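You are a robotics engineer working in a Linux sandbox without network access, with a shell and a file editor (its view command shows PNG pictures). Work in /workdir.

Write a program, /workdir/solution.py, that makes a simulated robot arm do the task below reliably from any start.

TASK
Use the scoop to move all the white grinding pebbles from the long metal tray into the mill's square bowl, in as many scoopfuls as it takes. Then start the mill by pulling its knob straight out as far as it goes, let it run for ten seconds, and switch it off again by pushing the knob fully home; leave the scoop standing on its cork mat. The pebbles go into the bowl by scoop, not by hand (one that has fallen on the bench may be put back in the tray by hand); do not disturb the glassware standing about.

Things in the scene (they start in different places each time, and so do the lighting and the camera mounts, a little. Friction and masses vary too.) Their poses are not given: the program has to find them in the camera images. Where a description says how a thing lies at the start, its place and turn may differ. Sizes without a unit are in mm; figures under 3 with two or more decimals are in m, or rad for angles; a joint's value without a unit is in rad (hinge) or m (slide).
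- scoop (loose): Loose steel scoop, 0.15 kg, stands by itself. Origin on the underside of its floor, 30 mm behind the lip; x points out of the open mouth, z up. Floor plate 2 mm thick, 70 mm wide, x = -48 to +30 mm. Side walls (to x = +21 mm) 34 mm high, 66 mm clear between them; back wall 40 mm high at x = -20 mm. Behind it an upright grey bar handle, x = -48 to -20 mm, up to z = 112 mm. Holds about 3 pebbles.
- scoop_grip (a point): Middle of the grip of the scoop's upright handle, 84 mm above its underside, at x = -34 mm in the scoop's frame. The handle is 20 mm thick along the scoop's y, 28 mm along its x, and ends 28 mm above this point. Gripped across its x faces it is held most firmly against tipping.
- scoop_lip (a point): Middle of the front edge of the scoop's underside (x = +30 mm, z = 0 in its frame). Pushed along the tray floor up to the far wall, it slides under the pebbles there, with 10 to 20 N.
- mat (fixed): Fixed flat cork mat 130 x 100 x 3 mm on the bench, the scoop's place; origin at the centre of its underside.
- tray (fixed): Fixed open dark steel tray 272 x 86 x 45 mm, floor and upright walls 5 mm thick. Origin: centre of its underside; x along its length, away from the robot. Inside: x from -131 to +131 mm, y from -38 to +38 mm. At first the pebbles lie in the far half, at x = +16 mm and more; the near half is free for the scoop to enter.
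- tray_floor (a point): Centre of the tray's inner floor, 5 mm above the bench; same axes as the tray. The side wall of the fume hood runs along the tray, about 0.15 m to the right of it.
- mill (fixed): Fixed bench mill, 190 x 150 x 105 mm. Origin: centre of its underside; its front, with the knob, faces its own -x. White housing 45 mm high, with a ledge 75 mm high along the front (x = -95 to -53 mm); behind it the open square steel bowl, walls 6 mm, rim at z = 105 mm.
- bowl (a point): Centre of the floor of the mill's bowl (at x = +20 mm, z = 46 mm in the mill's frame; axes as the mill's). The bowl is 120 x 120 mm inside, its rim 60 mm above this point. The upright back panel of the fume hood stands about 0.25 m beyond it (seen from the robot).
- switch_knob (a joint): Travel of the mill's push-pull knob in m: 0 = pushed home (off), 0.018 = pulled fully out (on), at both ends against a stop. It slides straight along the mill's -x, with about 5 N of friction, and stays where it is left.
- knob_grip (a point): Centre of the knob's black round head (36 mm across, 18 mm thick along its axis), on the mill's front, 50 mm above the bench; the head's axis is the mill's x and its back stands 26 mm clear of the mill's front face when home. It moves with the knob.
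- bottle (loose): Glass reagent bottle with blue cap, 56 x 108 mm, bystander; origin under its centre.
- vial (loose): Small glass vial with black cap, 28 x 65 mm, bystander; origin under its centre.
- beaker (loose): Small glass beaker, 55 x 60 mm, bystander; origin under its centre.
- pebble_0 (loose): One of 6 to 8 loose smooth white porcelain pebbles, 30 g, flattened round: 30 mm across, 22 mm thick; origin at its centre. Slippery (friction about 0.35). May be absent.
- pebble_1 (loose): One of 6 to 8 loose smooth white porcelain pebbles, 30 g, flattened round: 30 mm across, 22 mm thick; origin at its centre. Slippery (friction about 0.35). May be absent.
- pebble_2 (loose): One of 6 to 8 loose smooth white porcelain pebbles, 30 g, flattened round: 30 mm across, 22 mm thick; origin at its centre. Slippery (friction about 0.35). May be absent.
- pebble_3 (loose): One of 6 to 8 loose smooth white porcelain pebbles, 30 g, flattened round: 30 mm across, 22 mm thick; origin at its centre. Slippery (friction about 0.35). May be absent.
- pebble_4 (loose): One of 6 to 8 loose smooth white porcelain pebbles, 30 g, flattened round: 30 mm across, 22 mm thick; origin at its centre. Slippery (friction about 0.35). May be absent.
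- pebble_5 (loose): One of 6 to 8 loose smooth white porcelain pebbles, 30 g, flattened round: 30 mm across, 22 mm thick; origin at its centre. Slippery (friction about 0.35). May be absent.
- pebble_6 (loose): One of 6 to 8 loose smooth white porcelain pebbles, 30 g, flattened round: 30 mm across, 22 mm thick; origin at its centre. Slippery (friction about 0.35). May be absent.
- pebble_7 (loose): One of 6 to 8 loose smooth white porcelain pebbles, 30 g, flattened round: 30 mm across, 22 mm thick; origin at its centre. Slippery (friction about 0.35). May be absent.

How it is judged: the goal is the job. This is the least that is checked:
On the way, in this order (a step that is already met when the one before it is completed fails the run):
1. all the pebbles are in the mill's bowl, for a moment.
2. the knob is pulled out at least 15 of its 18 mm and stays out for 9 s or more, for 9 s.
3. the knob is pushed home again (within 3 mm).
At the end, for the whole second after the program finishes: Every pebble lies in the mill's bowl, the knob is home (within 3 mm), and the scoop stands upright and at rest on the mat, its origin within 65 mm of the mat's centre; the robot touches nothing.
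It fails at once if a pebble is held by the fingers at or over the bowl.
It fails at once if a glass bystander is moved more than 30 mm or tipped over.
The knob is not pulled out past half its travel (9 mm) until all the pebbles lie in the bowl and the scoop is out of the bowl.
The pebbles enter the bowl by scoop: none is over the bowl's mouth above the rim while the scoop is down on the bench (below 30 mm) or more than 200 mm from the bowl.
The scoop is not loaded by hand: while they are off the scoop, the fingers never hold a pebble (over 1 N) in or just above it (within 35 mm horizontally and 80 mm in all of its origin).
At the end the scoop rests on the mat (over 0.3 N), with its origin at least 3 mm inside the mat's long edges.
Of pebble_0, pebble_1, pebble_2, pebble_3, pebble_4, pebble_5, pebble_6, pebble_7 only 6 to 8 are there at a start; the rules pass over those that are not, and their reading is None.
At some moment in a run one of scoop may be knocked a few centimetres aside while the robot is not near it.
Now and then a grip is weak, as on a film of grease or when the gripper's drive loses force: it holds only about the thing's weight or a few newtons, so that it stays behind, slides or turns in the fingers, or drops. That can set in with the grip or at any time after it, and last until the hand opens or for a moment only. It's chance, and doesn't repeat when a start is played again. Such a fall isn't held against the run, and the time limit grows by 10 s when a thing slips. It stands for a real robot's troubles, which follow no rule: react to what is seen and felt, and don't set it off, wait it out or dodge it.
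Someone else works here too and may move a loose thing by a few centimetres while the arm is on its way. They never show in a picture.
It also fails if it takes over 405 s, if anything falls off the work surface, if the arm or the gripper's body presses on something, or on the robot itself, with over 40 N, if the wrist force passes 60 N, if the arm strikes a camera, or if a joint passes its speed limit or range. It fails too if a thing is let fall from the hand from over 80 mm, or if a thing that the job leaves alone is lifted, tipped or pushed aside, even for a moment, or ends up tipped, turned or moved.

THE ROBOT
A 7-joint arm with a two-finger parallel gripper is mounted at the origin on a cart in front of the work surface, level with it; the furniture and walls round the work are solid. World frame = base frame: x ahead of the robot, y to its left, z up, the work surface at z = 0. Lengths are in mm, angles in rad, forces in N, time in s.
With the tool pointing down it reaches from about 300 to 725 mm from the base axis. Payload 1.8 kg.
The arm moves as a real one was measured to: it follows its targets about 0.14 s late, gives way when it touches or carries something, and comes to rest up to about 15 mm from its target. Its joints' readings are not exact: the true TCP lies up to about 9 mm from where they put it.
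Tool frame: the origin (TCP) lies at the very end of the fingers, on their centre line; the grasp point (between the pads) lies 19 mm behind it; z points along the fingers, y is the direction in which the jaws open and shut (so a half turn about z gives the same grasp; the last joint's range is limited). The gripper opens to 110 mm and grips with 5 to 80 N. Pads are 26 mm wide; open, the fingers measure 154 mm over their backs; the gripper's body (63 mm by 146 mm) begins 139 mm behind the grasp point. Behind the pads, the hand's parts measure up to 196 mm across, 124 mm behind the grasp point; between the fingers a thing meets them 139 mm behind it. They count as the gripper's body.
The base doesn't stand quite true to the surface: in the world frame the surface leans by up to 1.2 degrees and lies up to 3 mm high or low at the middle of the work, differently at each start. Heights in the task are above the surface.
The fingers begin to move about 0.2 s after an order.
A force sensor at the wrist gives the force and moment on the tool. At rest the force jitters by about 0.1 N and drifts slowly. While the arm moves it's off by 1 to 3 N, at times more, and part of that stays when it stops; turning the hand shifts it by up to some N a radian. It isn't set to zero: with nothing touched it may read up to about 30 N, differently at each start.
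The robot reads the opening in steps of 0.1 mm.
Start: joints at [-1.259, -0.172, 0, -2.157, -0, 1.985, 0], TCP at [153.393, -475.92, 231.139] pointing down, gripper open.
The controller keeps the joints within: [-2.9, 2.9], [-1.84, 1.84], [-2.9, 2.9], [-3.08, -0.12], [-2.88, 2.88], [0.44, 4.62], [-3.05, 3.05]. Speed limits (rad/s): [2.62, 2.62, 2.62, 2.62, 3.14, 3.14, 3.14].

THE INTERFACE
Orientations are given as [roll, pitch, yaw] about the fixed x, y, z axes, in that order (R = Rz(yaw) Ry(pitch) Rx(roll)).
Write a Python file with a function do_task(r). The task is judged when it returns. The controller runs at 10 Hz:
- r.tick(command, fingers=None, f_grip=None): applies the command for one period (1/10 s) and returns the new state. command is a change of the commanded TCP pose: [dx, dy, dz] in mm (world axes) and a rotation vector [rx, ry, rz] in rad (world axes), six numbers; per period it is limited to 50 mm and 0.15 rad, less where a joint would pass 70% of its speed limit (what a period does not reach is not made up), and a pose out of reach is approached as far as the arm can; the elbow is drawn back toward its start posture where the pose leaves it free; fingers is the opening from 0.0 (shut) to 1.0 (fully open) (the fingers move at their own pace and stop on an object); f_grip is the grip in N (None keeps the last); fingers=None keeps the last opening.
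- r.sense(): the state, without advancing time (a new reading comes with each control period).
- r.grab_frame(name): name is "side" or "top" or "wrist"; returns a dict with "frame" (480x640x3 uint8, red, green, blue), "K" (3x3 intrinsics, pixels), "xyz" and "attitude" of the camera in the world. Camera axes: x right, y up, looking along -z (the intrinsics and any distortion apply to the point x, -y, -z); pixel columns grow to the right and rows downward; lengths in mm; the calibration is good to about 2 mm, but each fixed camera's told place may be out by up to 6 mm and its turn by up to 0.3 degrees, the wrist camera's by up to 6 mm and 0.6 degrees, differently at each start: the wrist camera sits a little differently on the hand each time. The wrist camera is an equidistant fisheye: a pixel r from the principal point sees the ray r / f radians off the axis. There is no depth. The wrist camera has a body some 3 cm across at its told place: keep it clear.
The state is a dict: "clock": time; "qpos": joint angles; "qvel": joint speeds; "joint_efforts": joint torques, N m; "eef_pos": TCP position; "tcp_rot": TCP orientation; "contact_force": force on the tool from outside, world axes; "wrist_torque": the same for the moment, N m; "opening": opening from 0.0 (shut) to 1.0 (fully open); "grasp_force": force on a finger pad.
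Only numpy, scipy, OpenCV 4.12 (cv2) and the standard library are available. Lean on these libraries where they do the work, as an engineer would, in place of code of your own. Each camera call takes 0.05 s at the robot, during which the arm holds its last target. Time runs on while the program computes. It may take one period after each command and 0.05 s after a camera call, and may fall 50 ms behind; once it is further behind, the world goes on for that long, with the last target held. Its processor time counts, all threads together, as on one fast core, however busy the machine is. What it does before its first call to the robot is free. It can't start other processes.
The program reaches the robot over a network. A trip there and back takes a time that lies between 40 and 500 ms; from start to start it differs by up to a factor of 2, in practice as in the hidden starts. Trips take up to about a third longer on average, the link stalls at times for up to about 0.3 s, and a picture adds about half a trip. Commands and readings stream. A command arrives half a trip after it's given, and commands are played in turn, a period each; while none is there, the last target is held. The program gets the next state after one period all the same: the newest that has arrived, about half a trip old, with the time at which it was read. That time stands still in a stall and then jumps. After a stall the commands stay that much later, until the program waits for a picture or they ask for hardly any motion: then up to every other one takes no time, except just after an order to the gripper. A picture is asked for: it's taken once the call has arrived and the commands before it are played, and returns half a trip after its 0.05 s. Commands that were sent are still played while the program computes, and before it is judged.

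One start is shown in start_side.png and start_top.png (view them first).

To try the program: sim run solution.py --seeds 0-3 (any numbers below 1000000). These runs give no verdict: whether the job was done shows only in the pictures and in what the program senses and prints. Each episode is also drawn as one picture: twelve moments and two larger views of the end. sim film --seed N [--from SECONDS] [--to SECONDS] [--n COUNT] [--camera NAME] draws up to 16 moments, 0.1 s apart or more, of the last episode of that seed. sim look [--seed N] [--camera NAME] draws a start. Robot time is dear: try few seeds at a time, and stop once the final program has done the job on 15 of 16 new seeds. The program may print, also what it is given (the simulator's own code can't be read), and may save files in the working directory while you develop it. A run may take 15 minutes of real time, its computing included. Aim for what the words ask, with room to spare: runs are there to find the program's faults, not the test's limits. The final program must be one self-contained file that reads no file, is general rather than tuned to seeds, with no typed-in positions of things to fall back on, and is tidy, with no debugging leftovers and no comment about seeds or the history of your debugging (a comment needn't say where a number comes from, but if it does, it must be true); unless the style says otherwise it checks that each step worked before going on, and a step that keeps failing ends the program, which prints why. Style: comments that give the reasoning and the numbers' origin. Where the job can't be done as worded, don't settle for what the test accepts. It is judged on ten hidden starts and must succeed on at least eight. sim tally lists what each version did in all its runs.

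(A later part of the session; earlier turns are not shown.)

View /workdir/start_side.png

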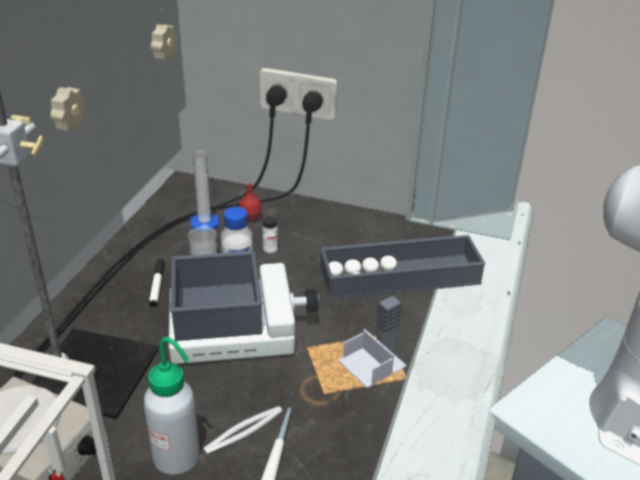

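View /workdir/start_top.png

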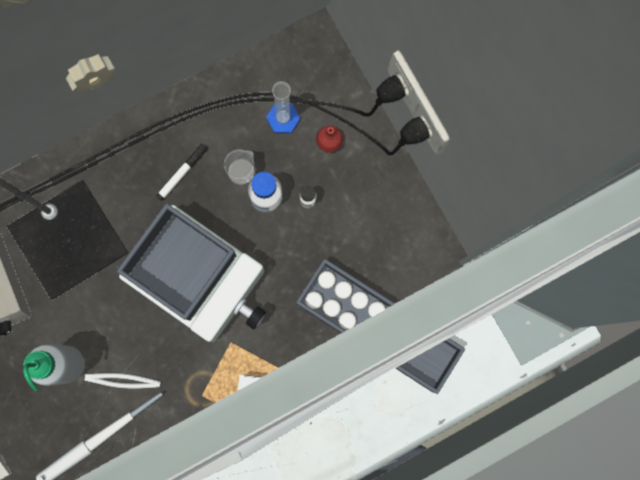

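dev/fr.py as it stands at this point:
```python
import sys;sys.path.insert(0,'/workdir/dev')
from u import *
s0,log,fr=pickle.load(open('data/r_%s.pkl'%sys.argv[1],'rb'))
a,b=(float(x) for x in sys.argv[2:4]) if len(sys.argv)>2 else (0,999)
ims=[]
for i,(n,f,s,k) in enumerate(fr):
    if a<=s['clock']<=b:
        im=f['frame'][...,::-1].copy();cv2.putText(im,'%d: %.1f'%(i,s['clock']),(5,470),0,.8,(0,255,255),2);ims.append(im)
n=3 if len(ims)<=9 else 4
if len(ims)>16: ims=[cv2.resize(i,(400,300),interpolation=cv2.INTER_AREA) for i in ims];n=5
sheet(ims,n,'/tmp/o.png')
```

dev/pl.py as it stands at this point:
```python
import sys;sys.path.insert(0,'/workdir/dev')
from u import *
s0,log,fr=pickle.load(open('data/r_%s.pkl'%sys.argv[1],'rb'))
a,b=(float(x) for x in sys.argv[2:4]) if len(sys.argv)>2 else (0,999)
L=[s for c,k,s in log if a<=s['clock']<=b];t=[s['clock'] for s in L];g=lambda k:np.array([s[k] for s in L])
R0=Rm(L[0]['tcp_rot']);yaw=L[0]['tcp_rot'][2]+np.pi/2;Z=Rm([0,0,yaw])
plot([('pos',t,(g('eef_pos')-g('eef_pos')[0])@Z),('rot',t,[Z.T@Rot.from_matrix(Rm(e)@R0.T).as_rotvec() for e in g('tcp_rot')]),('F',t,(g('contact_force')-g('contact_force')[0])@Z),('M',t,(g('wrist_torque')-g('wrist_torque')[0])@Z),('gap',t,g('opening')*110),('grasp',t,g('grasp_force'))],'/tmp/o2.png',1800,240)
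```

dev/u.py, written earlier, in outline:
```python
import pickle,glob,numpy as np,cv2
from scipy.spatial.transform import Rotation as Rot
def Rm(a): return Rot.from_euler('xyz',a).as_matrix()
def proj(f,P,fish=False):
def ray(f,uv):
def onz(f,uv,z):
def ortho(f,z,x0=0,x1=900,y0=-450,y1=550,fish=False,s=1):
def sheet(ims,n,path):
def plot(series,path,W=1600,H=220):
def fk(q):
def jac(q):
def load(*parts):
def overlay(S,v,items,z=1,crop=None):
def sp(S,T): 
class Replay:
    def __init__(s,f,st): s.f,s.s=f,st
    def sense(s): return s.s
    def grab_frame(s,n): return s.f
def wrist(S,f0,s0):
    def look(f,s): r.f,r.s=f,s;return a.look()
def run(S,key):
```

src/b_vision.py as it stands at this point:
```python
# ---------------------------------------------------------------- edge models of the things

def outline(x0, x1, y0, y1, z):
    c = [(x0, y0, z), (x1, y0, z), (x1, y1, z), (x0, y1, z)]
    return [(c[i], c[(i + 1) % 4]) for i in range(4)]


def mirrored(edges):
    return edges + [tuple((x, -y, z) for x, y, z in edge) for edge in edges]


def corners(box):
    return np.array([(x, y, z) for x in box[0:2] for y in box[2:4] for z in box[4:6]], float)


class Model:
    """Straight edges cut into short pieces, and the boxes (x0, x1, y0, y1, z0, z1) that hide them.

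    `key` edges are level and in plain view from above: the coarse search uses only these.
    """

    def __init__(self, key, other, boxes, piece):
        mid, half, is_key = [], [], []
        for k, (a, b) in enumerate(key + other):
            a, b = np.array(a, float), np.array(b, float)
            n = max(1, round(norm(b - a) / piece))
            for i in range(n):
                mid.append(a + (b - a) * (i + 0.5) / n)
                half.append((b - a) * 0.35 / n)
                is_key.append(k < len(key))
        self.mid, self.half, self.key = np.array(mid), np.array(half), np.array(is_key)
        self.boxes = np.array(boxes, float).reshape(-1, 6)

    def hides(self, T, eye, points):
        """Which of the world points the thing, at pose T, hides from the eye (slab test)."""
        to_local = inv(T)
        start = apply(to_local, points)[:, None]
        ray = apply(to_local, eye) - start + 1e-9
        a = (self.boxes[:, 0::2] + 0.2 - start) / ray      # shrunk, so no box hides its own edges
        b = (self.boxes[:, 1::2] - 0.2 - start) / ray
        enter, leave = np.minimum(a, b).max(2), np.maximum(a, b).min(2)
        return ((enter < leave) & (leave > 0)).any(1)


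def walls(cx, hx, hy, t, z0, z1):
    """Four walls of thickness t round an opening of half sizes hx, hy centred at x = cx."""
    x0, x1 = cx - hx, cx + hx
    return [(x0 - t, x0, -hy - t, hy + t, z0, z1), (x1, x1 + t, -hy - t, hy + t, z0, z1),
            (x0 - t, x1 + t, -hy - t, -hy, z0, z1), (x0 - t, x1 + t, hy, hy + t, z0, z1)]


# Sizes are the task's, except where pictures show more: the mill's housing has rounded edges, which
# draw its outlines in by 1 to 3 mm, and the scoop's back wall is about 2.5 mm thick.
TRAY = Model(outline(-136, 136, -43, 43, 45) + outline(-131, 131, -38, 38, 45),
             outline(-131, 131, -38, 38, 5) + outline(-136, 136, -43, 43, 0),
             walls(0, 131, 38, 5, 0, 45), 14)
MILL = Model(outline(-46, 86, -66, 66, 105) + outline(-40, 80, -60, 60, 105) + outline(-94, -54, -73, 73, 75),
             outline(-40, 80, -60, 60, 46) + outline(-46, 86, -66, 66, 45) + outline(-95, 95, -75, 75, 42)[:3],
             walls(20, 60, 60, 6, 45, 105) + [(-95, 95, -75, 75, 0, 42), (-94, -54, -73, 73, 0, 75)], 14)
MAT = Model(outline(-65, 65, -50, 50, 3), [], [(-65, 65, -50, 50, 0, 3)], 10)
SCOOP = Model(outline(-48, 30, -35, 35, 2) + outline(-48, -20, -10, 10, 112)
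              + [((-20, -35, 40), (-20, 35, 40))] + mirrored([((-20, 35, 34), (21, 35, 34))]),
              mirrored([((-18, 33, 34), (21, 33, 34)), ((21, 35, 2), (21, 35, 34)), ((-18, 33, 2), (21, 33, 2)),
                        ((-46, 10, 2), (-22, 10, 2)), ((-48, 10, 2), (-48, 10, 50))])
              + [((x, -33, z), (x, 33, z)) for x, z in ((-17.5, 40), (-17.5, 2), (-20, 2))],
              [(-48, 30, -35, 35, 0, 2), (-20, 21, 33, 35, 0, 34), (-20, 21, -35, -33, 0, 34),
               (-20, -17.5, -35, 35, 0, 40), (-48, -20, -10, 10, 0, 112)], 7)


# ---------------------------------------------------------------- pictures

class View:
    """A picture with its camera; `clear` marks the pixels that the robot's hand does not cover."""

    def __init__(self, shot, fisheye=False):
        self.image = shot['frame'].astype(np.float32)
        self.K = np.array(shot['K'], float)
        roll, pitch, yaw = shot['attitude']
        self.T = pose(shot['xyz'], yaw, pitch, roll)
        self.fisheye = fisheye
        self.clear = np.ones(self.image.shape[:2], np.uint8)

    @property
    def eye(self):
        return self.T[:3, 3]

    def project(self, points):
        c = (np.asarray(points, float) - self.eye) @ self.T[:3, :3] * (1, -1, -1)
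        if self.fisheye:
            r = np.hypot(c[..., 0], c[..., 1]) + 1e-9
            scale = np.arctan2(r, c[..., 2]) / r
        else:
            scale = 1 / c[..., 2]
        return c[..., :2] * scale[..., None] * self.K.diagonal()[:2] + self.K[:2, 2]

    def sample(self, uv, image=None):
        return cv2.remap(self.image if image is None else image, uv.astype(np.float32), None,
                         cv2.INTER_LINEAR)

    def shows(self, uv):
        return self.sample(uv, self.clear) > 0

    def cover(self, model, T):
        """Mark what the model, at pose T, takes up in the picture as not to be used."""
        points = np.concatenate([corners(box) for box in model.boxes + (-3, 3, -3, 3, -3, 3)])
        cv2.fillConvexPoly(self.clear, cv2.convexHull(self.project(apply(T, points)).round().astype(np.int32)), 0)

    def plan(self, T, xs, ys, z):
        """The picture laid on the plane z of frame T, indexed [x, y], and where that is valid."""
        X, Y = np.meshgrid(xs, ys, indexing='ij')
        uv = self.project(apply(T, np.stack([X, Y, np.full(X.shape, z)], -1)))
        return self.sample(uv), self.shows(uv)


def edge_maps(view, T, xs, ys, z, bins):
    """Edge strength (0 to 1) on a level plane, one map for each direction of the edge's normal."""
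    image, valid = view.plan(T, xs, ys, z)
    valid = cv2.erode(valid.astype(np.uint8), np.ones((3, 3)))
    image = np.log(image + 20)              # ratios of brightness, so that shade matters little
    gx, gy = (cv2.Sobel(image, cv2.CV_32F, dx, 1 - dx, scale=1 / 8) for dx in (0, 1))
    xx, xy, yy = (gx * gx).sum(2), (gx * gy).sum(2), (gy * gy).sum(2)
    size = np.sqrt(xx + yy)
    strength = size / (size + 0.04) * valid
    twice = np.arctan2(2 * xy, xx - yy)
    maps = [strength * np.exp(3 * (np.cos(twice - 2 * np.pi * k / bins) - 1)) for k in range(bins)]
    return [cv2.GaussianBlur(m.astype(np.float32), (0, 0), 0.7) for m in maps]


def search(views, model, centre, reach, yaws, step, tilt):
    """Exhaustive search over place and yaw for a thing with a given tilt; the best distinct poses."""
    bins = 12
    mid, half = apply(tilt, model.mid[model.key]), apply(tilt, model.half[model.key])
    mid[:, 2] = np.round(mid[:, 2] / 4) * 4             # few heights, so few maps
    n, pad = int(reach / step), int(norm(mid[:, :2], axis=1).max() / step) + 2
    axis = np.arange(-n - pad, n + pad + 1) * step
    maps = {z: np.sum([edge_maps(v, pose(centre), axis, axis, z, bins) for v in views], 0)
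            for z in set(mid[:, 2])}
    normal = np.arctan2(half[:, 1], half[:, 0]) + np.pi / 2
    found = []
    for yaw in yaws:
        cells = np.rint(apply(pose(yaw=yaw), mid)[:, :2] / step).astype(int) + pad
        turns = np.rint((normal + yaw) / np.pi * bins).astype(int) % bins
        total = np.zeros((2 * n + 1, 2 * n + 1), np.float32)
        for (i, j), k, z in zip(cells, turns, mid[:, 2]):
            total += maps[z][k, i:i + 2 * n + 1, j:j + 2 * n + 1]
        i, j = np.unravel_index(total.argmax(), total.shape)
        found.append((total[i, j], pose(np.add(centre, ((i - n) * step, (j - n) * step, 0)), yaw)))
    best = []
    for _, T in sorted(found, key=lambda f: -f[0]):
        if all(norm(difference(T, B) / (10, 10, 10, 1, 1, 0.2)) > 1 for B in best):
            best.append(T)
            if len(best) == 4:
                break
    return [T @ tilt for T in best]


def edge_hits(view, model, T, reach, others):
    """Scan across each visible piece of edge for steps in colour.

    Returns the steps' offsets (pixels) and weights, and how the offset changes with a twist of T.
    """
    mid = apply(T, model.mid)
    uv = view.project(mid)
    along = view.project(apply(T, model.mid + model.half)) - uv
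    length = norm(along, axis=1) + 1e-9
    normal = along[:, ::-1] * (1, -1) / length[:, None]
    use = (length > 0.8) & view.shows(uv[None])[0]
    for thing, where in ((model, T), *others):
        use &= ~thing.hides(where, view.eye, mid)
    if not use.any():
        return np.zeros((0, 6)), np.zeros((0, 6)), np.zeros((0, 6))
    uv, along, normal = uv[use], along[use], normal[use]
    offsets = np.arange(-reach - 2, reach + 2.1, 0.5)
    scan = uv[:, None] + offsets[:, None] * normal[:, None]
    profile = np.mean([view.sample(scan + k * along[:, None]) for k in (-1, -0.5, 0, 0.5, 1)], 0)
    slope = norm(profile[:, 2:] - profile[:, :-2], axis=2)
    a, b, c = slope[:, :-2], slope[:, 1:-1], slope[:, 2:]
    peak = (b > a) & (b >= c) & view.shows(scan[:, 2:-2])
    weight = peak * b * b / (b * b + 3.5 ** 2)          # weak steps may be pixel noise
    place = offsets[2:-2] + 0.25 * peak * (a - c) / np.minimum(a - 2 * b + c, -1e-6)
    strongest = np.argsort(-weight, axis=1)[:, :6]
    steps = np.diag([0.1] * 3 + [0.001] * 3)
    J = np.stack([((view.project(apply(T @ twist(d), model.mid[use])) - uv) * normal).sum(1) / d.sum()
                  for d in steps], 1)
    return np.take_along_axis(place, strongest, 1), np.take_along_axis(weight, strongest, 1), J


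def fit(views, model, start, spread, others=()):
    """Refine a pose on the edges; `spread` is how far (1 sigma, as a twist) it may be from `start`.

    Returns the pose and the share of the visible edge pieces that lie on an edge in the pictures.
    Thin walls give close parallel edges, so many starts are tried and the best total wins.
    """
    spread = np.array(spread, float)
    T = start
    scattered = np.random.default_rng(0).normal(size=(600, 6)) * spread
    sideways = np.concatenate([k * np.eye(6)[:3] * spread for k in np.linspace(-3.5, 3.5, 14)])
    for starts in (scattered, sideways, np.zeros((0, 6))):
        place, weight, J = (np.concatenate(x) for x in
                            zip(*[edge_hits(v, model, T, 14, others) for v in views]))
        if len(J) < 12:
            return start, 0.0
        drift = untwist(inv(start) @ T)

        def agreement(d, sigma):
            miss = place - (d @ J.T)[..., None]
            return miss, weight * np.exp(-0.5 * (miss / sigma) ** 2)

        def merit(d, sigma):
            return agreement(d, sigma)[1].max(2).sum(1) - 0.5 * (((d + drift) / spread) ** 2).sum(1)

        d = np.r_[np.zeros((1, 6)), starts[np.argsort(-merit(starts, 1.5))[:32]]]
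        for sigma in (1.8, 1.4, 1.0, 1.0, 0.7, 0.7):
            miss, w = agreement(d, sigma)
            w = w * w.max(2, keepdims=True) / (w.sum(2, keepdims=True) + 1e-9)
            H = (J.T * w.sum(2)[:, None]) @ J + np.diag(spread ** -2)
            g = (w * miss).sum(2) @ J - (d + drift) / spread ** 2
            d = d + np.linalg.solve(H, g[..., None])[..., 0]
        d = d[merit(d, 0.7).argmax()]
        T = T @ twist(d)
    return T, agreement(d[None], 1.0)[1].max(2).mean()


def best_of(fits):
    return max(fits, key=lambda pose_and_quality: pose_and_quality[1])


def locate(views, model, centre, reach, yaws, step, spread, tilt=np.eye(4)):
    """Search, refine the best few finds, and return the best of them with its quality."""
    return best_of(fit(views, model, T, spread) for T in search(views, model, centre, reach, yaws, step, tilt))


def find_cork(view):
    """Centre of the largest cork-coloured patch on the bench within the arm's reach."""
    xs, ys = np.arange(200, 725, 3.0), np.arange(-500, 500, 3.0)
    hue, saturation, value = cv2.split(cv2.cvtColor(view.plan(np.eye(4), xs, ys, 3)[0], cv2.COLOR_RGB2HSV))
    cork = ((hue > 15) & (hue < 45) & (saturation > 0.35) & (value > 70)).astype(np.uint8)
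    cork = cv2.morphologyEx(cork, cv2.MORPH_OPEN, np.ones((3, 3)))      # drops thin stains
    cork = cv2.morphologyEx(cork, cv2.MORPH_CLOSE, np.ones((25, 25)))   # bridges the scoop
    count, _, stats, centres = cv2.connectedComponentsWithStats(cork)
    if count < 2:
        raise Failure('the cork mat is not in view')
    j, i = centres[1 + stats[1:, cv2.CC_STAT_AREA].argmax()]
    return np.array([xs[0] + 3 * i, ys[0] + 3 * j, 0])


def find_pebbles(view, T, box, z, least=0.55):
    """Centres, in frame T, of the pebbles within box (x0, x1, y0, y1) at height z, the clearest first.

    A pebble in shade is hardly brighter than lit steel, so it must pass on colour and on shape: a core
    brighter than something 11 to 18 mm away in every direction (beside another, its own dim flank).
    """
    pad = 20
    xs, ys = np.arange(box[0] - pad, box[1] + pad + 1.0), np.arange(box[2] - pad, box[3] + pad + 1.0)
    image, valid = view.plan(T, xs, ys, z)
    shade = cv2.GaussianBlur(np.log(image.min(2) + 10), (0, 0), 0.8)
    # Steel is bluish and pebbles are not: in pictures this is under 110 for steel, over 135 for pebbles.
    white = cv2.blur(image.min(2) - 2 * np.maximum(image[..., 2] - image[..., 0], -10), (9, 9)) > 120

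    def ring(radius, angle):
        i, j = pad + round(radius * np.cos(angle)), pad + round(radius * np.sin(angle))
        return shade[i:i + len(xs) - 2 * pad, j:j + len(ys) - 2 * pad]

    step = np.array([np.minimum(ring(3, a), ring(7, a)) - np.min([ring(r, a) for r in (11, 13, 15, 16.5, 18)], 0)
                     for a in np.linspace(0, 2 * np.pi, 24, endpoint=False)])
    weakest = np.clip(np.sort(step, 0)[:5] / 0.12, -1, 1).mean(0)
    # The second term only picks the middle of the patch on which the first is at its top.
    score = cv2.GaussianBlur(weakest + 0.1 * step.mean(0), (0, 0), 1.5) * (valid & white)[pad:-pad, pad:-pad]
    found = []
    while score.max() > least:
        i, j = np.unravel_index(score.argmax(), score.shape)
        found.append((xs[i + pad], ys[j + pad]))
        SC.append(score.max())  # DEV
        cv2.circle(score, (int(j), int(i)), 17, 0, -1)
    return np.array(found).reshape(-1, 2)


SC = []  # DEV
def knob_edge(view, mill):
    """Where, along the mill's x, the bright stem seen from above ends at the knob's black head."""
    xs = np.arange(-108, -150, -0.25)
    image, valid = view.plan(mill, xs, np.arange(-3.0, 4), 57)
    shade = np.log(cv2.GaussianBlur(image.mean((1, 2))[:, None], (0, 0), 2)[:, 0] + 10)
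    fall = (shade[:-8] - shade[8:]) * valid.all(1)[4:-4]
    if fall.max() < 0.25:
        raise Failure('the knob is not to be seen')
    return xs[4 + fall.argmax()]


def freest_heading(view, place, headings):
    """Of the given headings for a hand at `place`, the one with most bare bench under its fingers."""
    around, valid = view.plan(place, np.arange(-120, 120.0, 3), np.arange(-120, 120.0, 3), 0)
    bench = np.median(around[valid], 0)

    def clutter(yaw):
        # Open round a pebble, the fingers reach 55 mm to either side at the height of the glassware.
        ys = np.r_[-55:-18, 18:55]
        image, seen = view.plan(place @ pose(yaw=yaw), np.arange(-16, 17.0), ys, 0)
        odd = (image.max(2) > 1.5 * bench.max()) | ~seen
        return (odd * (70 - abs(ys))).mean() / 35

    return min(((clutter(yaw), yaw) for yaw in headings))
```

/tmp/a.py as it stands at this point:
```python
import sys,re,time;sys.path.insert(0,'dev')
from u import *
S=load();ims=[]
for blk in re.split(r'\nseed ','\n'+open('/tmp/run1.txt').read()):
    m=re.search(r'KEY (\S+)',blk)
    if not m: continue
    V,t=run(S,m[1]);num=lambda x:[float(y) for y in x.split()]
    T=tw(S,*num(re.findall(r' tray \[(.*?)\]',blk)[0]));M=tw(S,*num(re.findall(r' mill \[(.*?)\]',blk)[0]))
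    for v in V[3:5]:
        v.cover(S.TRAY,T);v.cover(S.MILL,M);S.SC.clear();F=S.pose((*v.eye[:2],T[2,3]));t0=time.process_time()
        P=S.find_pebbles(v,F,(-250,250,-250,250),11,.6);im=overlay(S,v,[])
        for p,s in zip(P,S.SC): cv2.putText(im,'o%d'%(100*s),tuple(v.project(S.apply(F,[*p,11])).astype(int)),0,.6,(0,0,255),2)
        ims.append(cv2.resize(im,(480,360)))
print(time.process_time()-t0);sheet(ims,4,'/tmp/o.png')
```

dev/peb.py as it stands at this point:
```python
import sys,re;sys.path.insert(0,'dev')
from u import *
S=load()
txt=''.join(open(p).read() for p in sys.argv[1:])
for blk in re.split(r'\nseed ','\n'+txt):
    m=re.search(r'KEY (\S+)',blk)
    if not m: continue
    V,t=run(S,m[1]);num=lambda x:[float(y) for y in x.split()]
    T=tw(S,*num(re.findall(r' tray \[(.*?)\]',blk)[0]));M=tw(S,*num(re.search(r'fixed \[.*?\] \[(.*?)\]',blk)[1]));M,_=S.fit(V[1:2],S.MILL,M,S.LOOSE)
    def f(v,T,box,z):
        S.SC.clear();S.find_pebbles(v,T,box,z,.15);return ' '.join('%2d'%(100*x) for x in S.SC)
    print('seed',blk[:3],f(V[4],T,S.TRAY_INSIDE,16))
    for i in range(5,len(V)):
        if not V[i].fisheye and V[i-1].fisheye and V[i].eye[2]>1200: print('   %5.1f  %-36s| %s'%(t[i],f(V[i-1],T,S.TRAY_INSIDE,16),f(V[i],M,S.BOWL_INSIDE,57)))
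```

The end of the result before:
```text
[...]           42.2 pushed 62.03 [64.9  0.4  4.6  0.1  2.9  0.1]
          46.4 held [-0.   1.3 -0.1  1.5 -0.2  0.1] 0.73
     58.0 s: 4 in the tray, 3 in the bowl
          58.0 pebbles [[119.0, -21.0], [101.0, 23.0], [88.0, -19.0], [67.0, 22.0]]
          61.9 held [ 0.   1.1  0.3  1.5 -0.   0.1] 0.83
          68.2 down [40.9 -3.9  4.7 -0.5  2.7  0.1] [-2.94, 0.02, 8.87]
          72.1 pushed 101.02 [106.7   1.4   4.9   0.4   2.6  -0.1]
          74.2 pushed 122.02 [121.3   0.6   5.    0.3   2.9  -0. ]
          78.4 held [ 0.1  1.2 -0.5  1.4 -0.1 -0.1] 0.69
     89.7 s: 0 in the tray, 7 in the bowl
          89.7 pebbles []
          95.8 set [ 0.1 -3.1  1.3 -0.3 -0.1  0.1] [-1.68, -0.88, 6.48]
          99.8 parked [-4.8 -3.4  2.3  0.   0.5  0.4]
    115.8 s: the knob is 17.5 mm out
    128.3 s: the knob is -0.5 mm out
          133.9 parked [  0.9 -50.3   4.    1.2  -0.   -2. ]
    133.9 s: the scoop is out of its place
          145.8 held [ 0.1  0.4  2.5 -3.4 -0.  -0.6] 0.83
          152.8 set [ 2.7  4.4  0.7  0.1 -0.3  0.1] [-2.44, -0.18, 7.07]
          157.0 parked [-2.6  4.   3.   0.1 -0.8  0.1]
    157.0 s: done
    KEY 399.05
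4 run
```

```bash
cd /workdir; python3 dev/fr.py 396.70 87 153; python3 dev/pl.py 396.70 93 114
```

View /tmp/o.png

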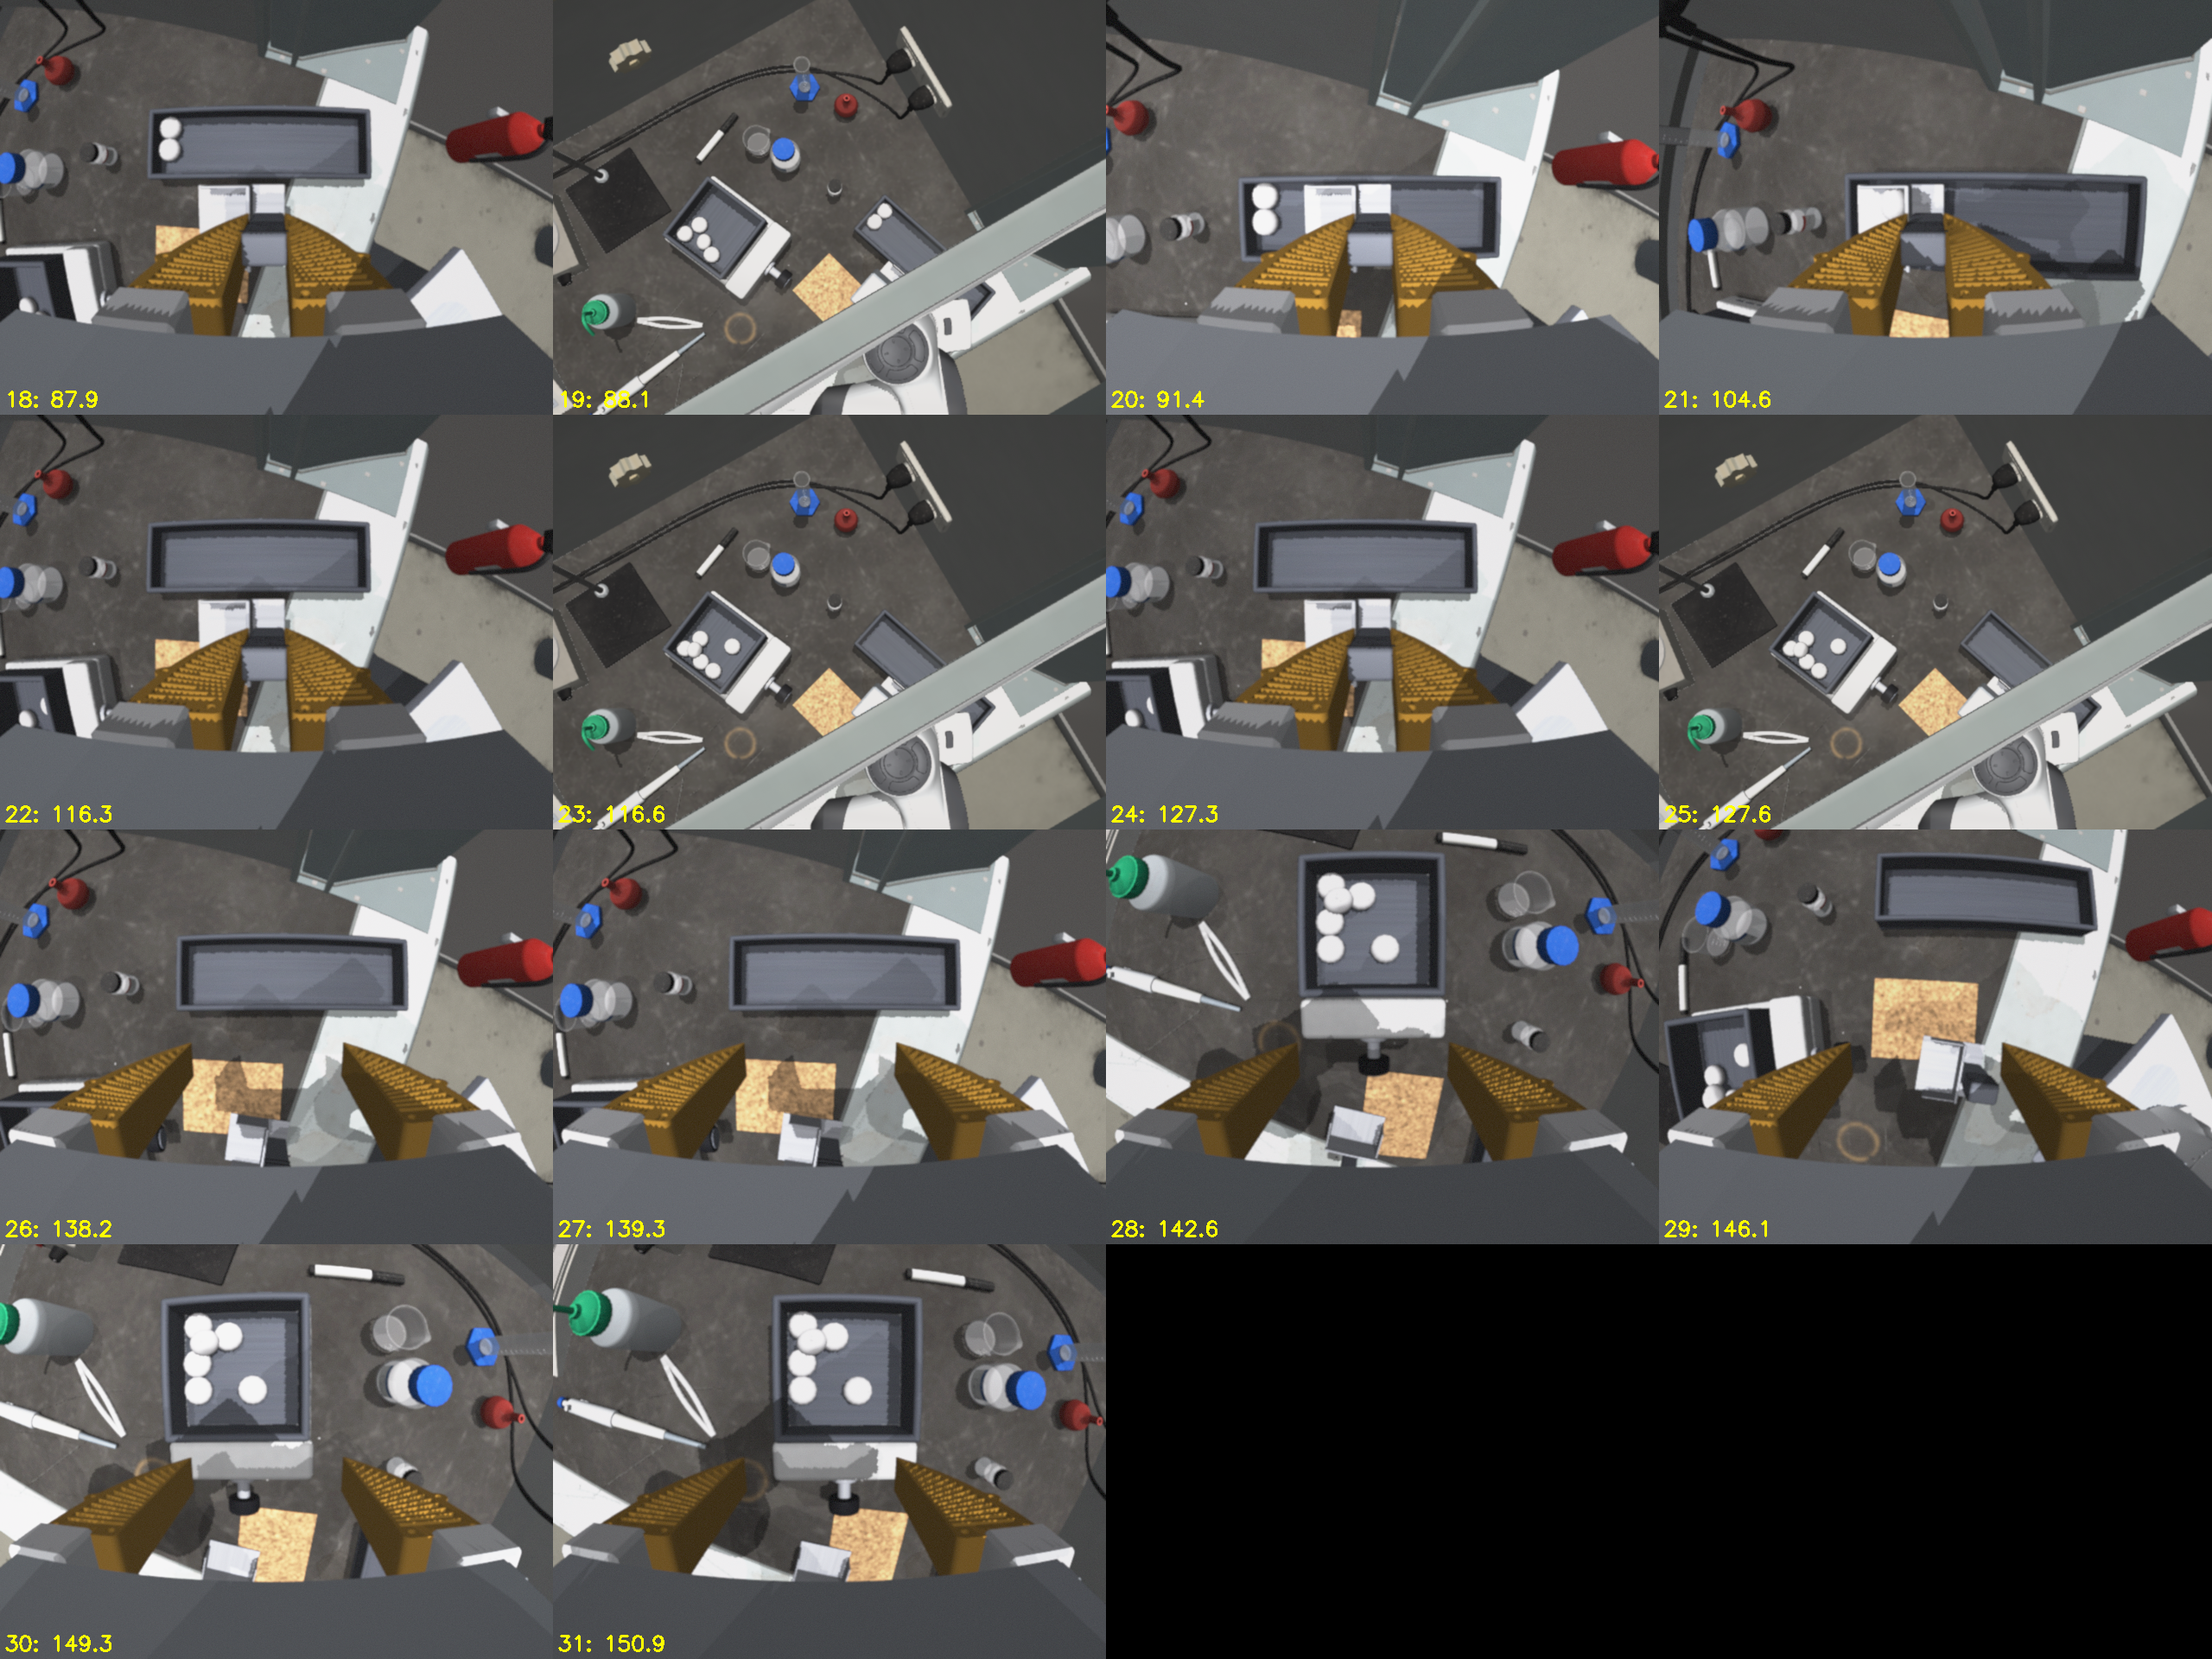

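```bash
cd /workdir; python3 - <<'E'
def sub(s,a,b):
    assert s.count(a)==1,(s.count(a),a)
    return s.replace(a,b)
s=open('src/b_vision.py').read()
s=sub(s,"def find_pebbles(view, T, box, z, least=0.55):","def find_pebbles(view, T, box, z, least=0.55, hidden=0):")
s=sub(s,"(beside another, its own dim flank).\n","(beside another, its own dim flank).\n    In a heap, `hidden` of the 24 directions may fail.\n")
s=sub(s,"np.sort(step, 0)[:5]","np.sort(step, 0)[hidden:hidden + 5]")
open('src/b_vision.py','w').write(s)
E
cat > /tmp/a.py <<'E'
import sys,re;sys.path.insert(0,'dev')
from u import *
S=load()
for blk in re.split(r'\nseed ','\n'+open('/tmp/run2.txt').read()+open('/tmp/run1.txt').read().split('\nseed 21')[0]):
    m=re.search(r'KEY (\S+)',blk)
    if not m: continue
    V,t=run(S,m[1]);num=lambda x:[float(y) for y in x.split()];t=np.array(t)
    tm,M=re.findall(r'([\d.]+) mill \[(.*?)\]',blk)[-1];M=tw(S,*num(M));Mt,_=S.fit(V[1:2],S.MILL,tw(S,*num(re.search(r'fixed \[.*?\] \[(.*?)\]',blk)[1])),S.LOOSE)
    idx=[int(abs(t-float(tm)).argmin())]+([30,31] if m[1]=='396.70' else [])+[max(i for i,v in enumerate(V) if not v.fisheye)]
    for i in idx:
        print(blk[:3],re.search(r'(\d) pebbles',blk)[1],'wrist' if V[i].fisheye else 'top  ',end=' ')
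        for h in (0,3,5,7):
            S.SC.clear();S.find_pebbles(V[i],M if V[i].fisheye else Mt,S.BOWL_INSIDE,60,.2,h);print('| %-36s'%' '.join('%d'%(100*x) for x in S.SC),end='')
        print()
E
python3 /tmp/a.py
```

```text
23: 7 wrist | 109 108 107 106 105 102 102         | 109 108 107 106 106 106 105         | 109 108 107 107 106 106 106         | 109 108 107 107 106 106 106         
23: 7 top   | 109 107 107 107 103 102 101         | 109 107 107 107 106 105 105         | 109 107 107 107 106 105 105         | 109 107 107 107 107 105 105         
24: 6 wrist | 109 107 106 102 39                  | 109 108 107 107 90 66               | 110 109 109 107 107 95              | 111 109 109 107 107 103             
24: 6 wrist | 106 102 95 94 26                    | 108 107 106 106 81 49               | 109 108 107 106 106 82              | 110 108 107 106 106 99              
24: 6 wrist | 108 107 105 86 52 27                | 109 108 107 106 98 58               | 110 109 108 107 106 82              | 111 109 108 107 106 99              
24: 6 top   | 107 107 106 96 52 31                | 107 107 107 107 97 67               | 110 107 107 107 107 90              | 110 107 107 107 107 102             
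26: 7 wrist | 109 108 108 107 107 105 105         | 109 108 108 107 107 105 105         | 109 108 108 107 107 105 105         | 109 108 108 107 107 105 105         
26: 7 top   | 109 108 107 107 107 106 105         | 109 108 107 107 107 106 105         | 109 108 107 107 107 106 105         | 109 108 107 107 107 106 105         
20: 6 wrist | 108 107 107 105 104 98              | 108 107 107 107 105 104             | 108 107 107 107 105 104 28          | 108 107 107 107 105 104 56 20       
20: 6 top   | 107 106 105 105 103 98              | 107 106 106 106 105 104             | 107 106 106 106 105 104             | 107 106 106 106 105 104
```

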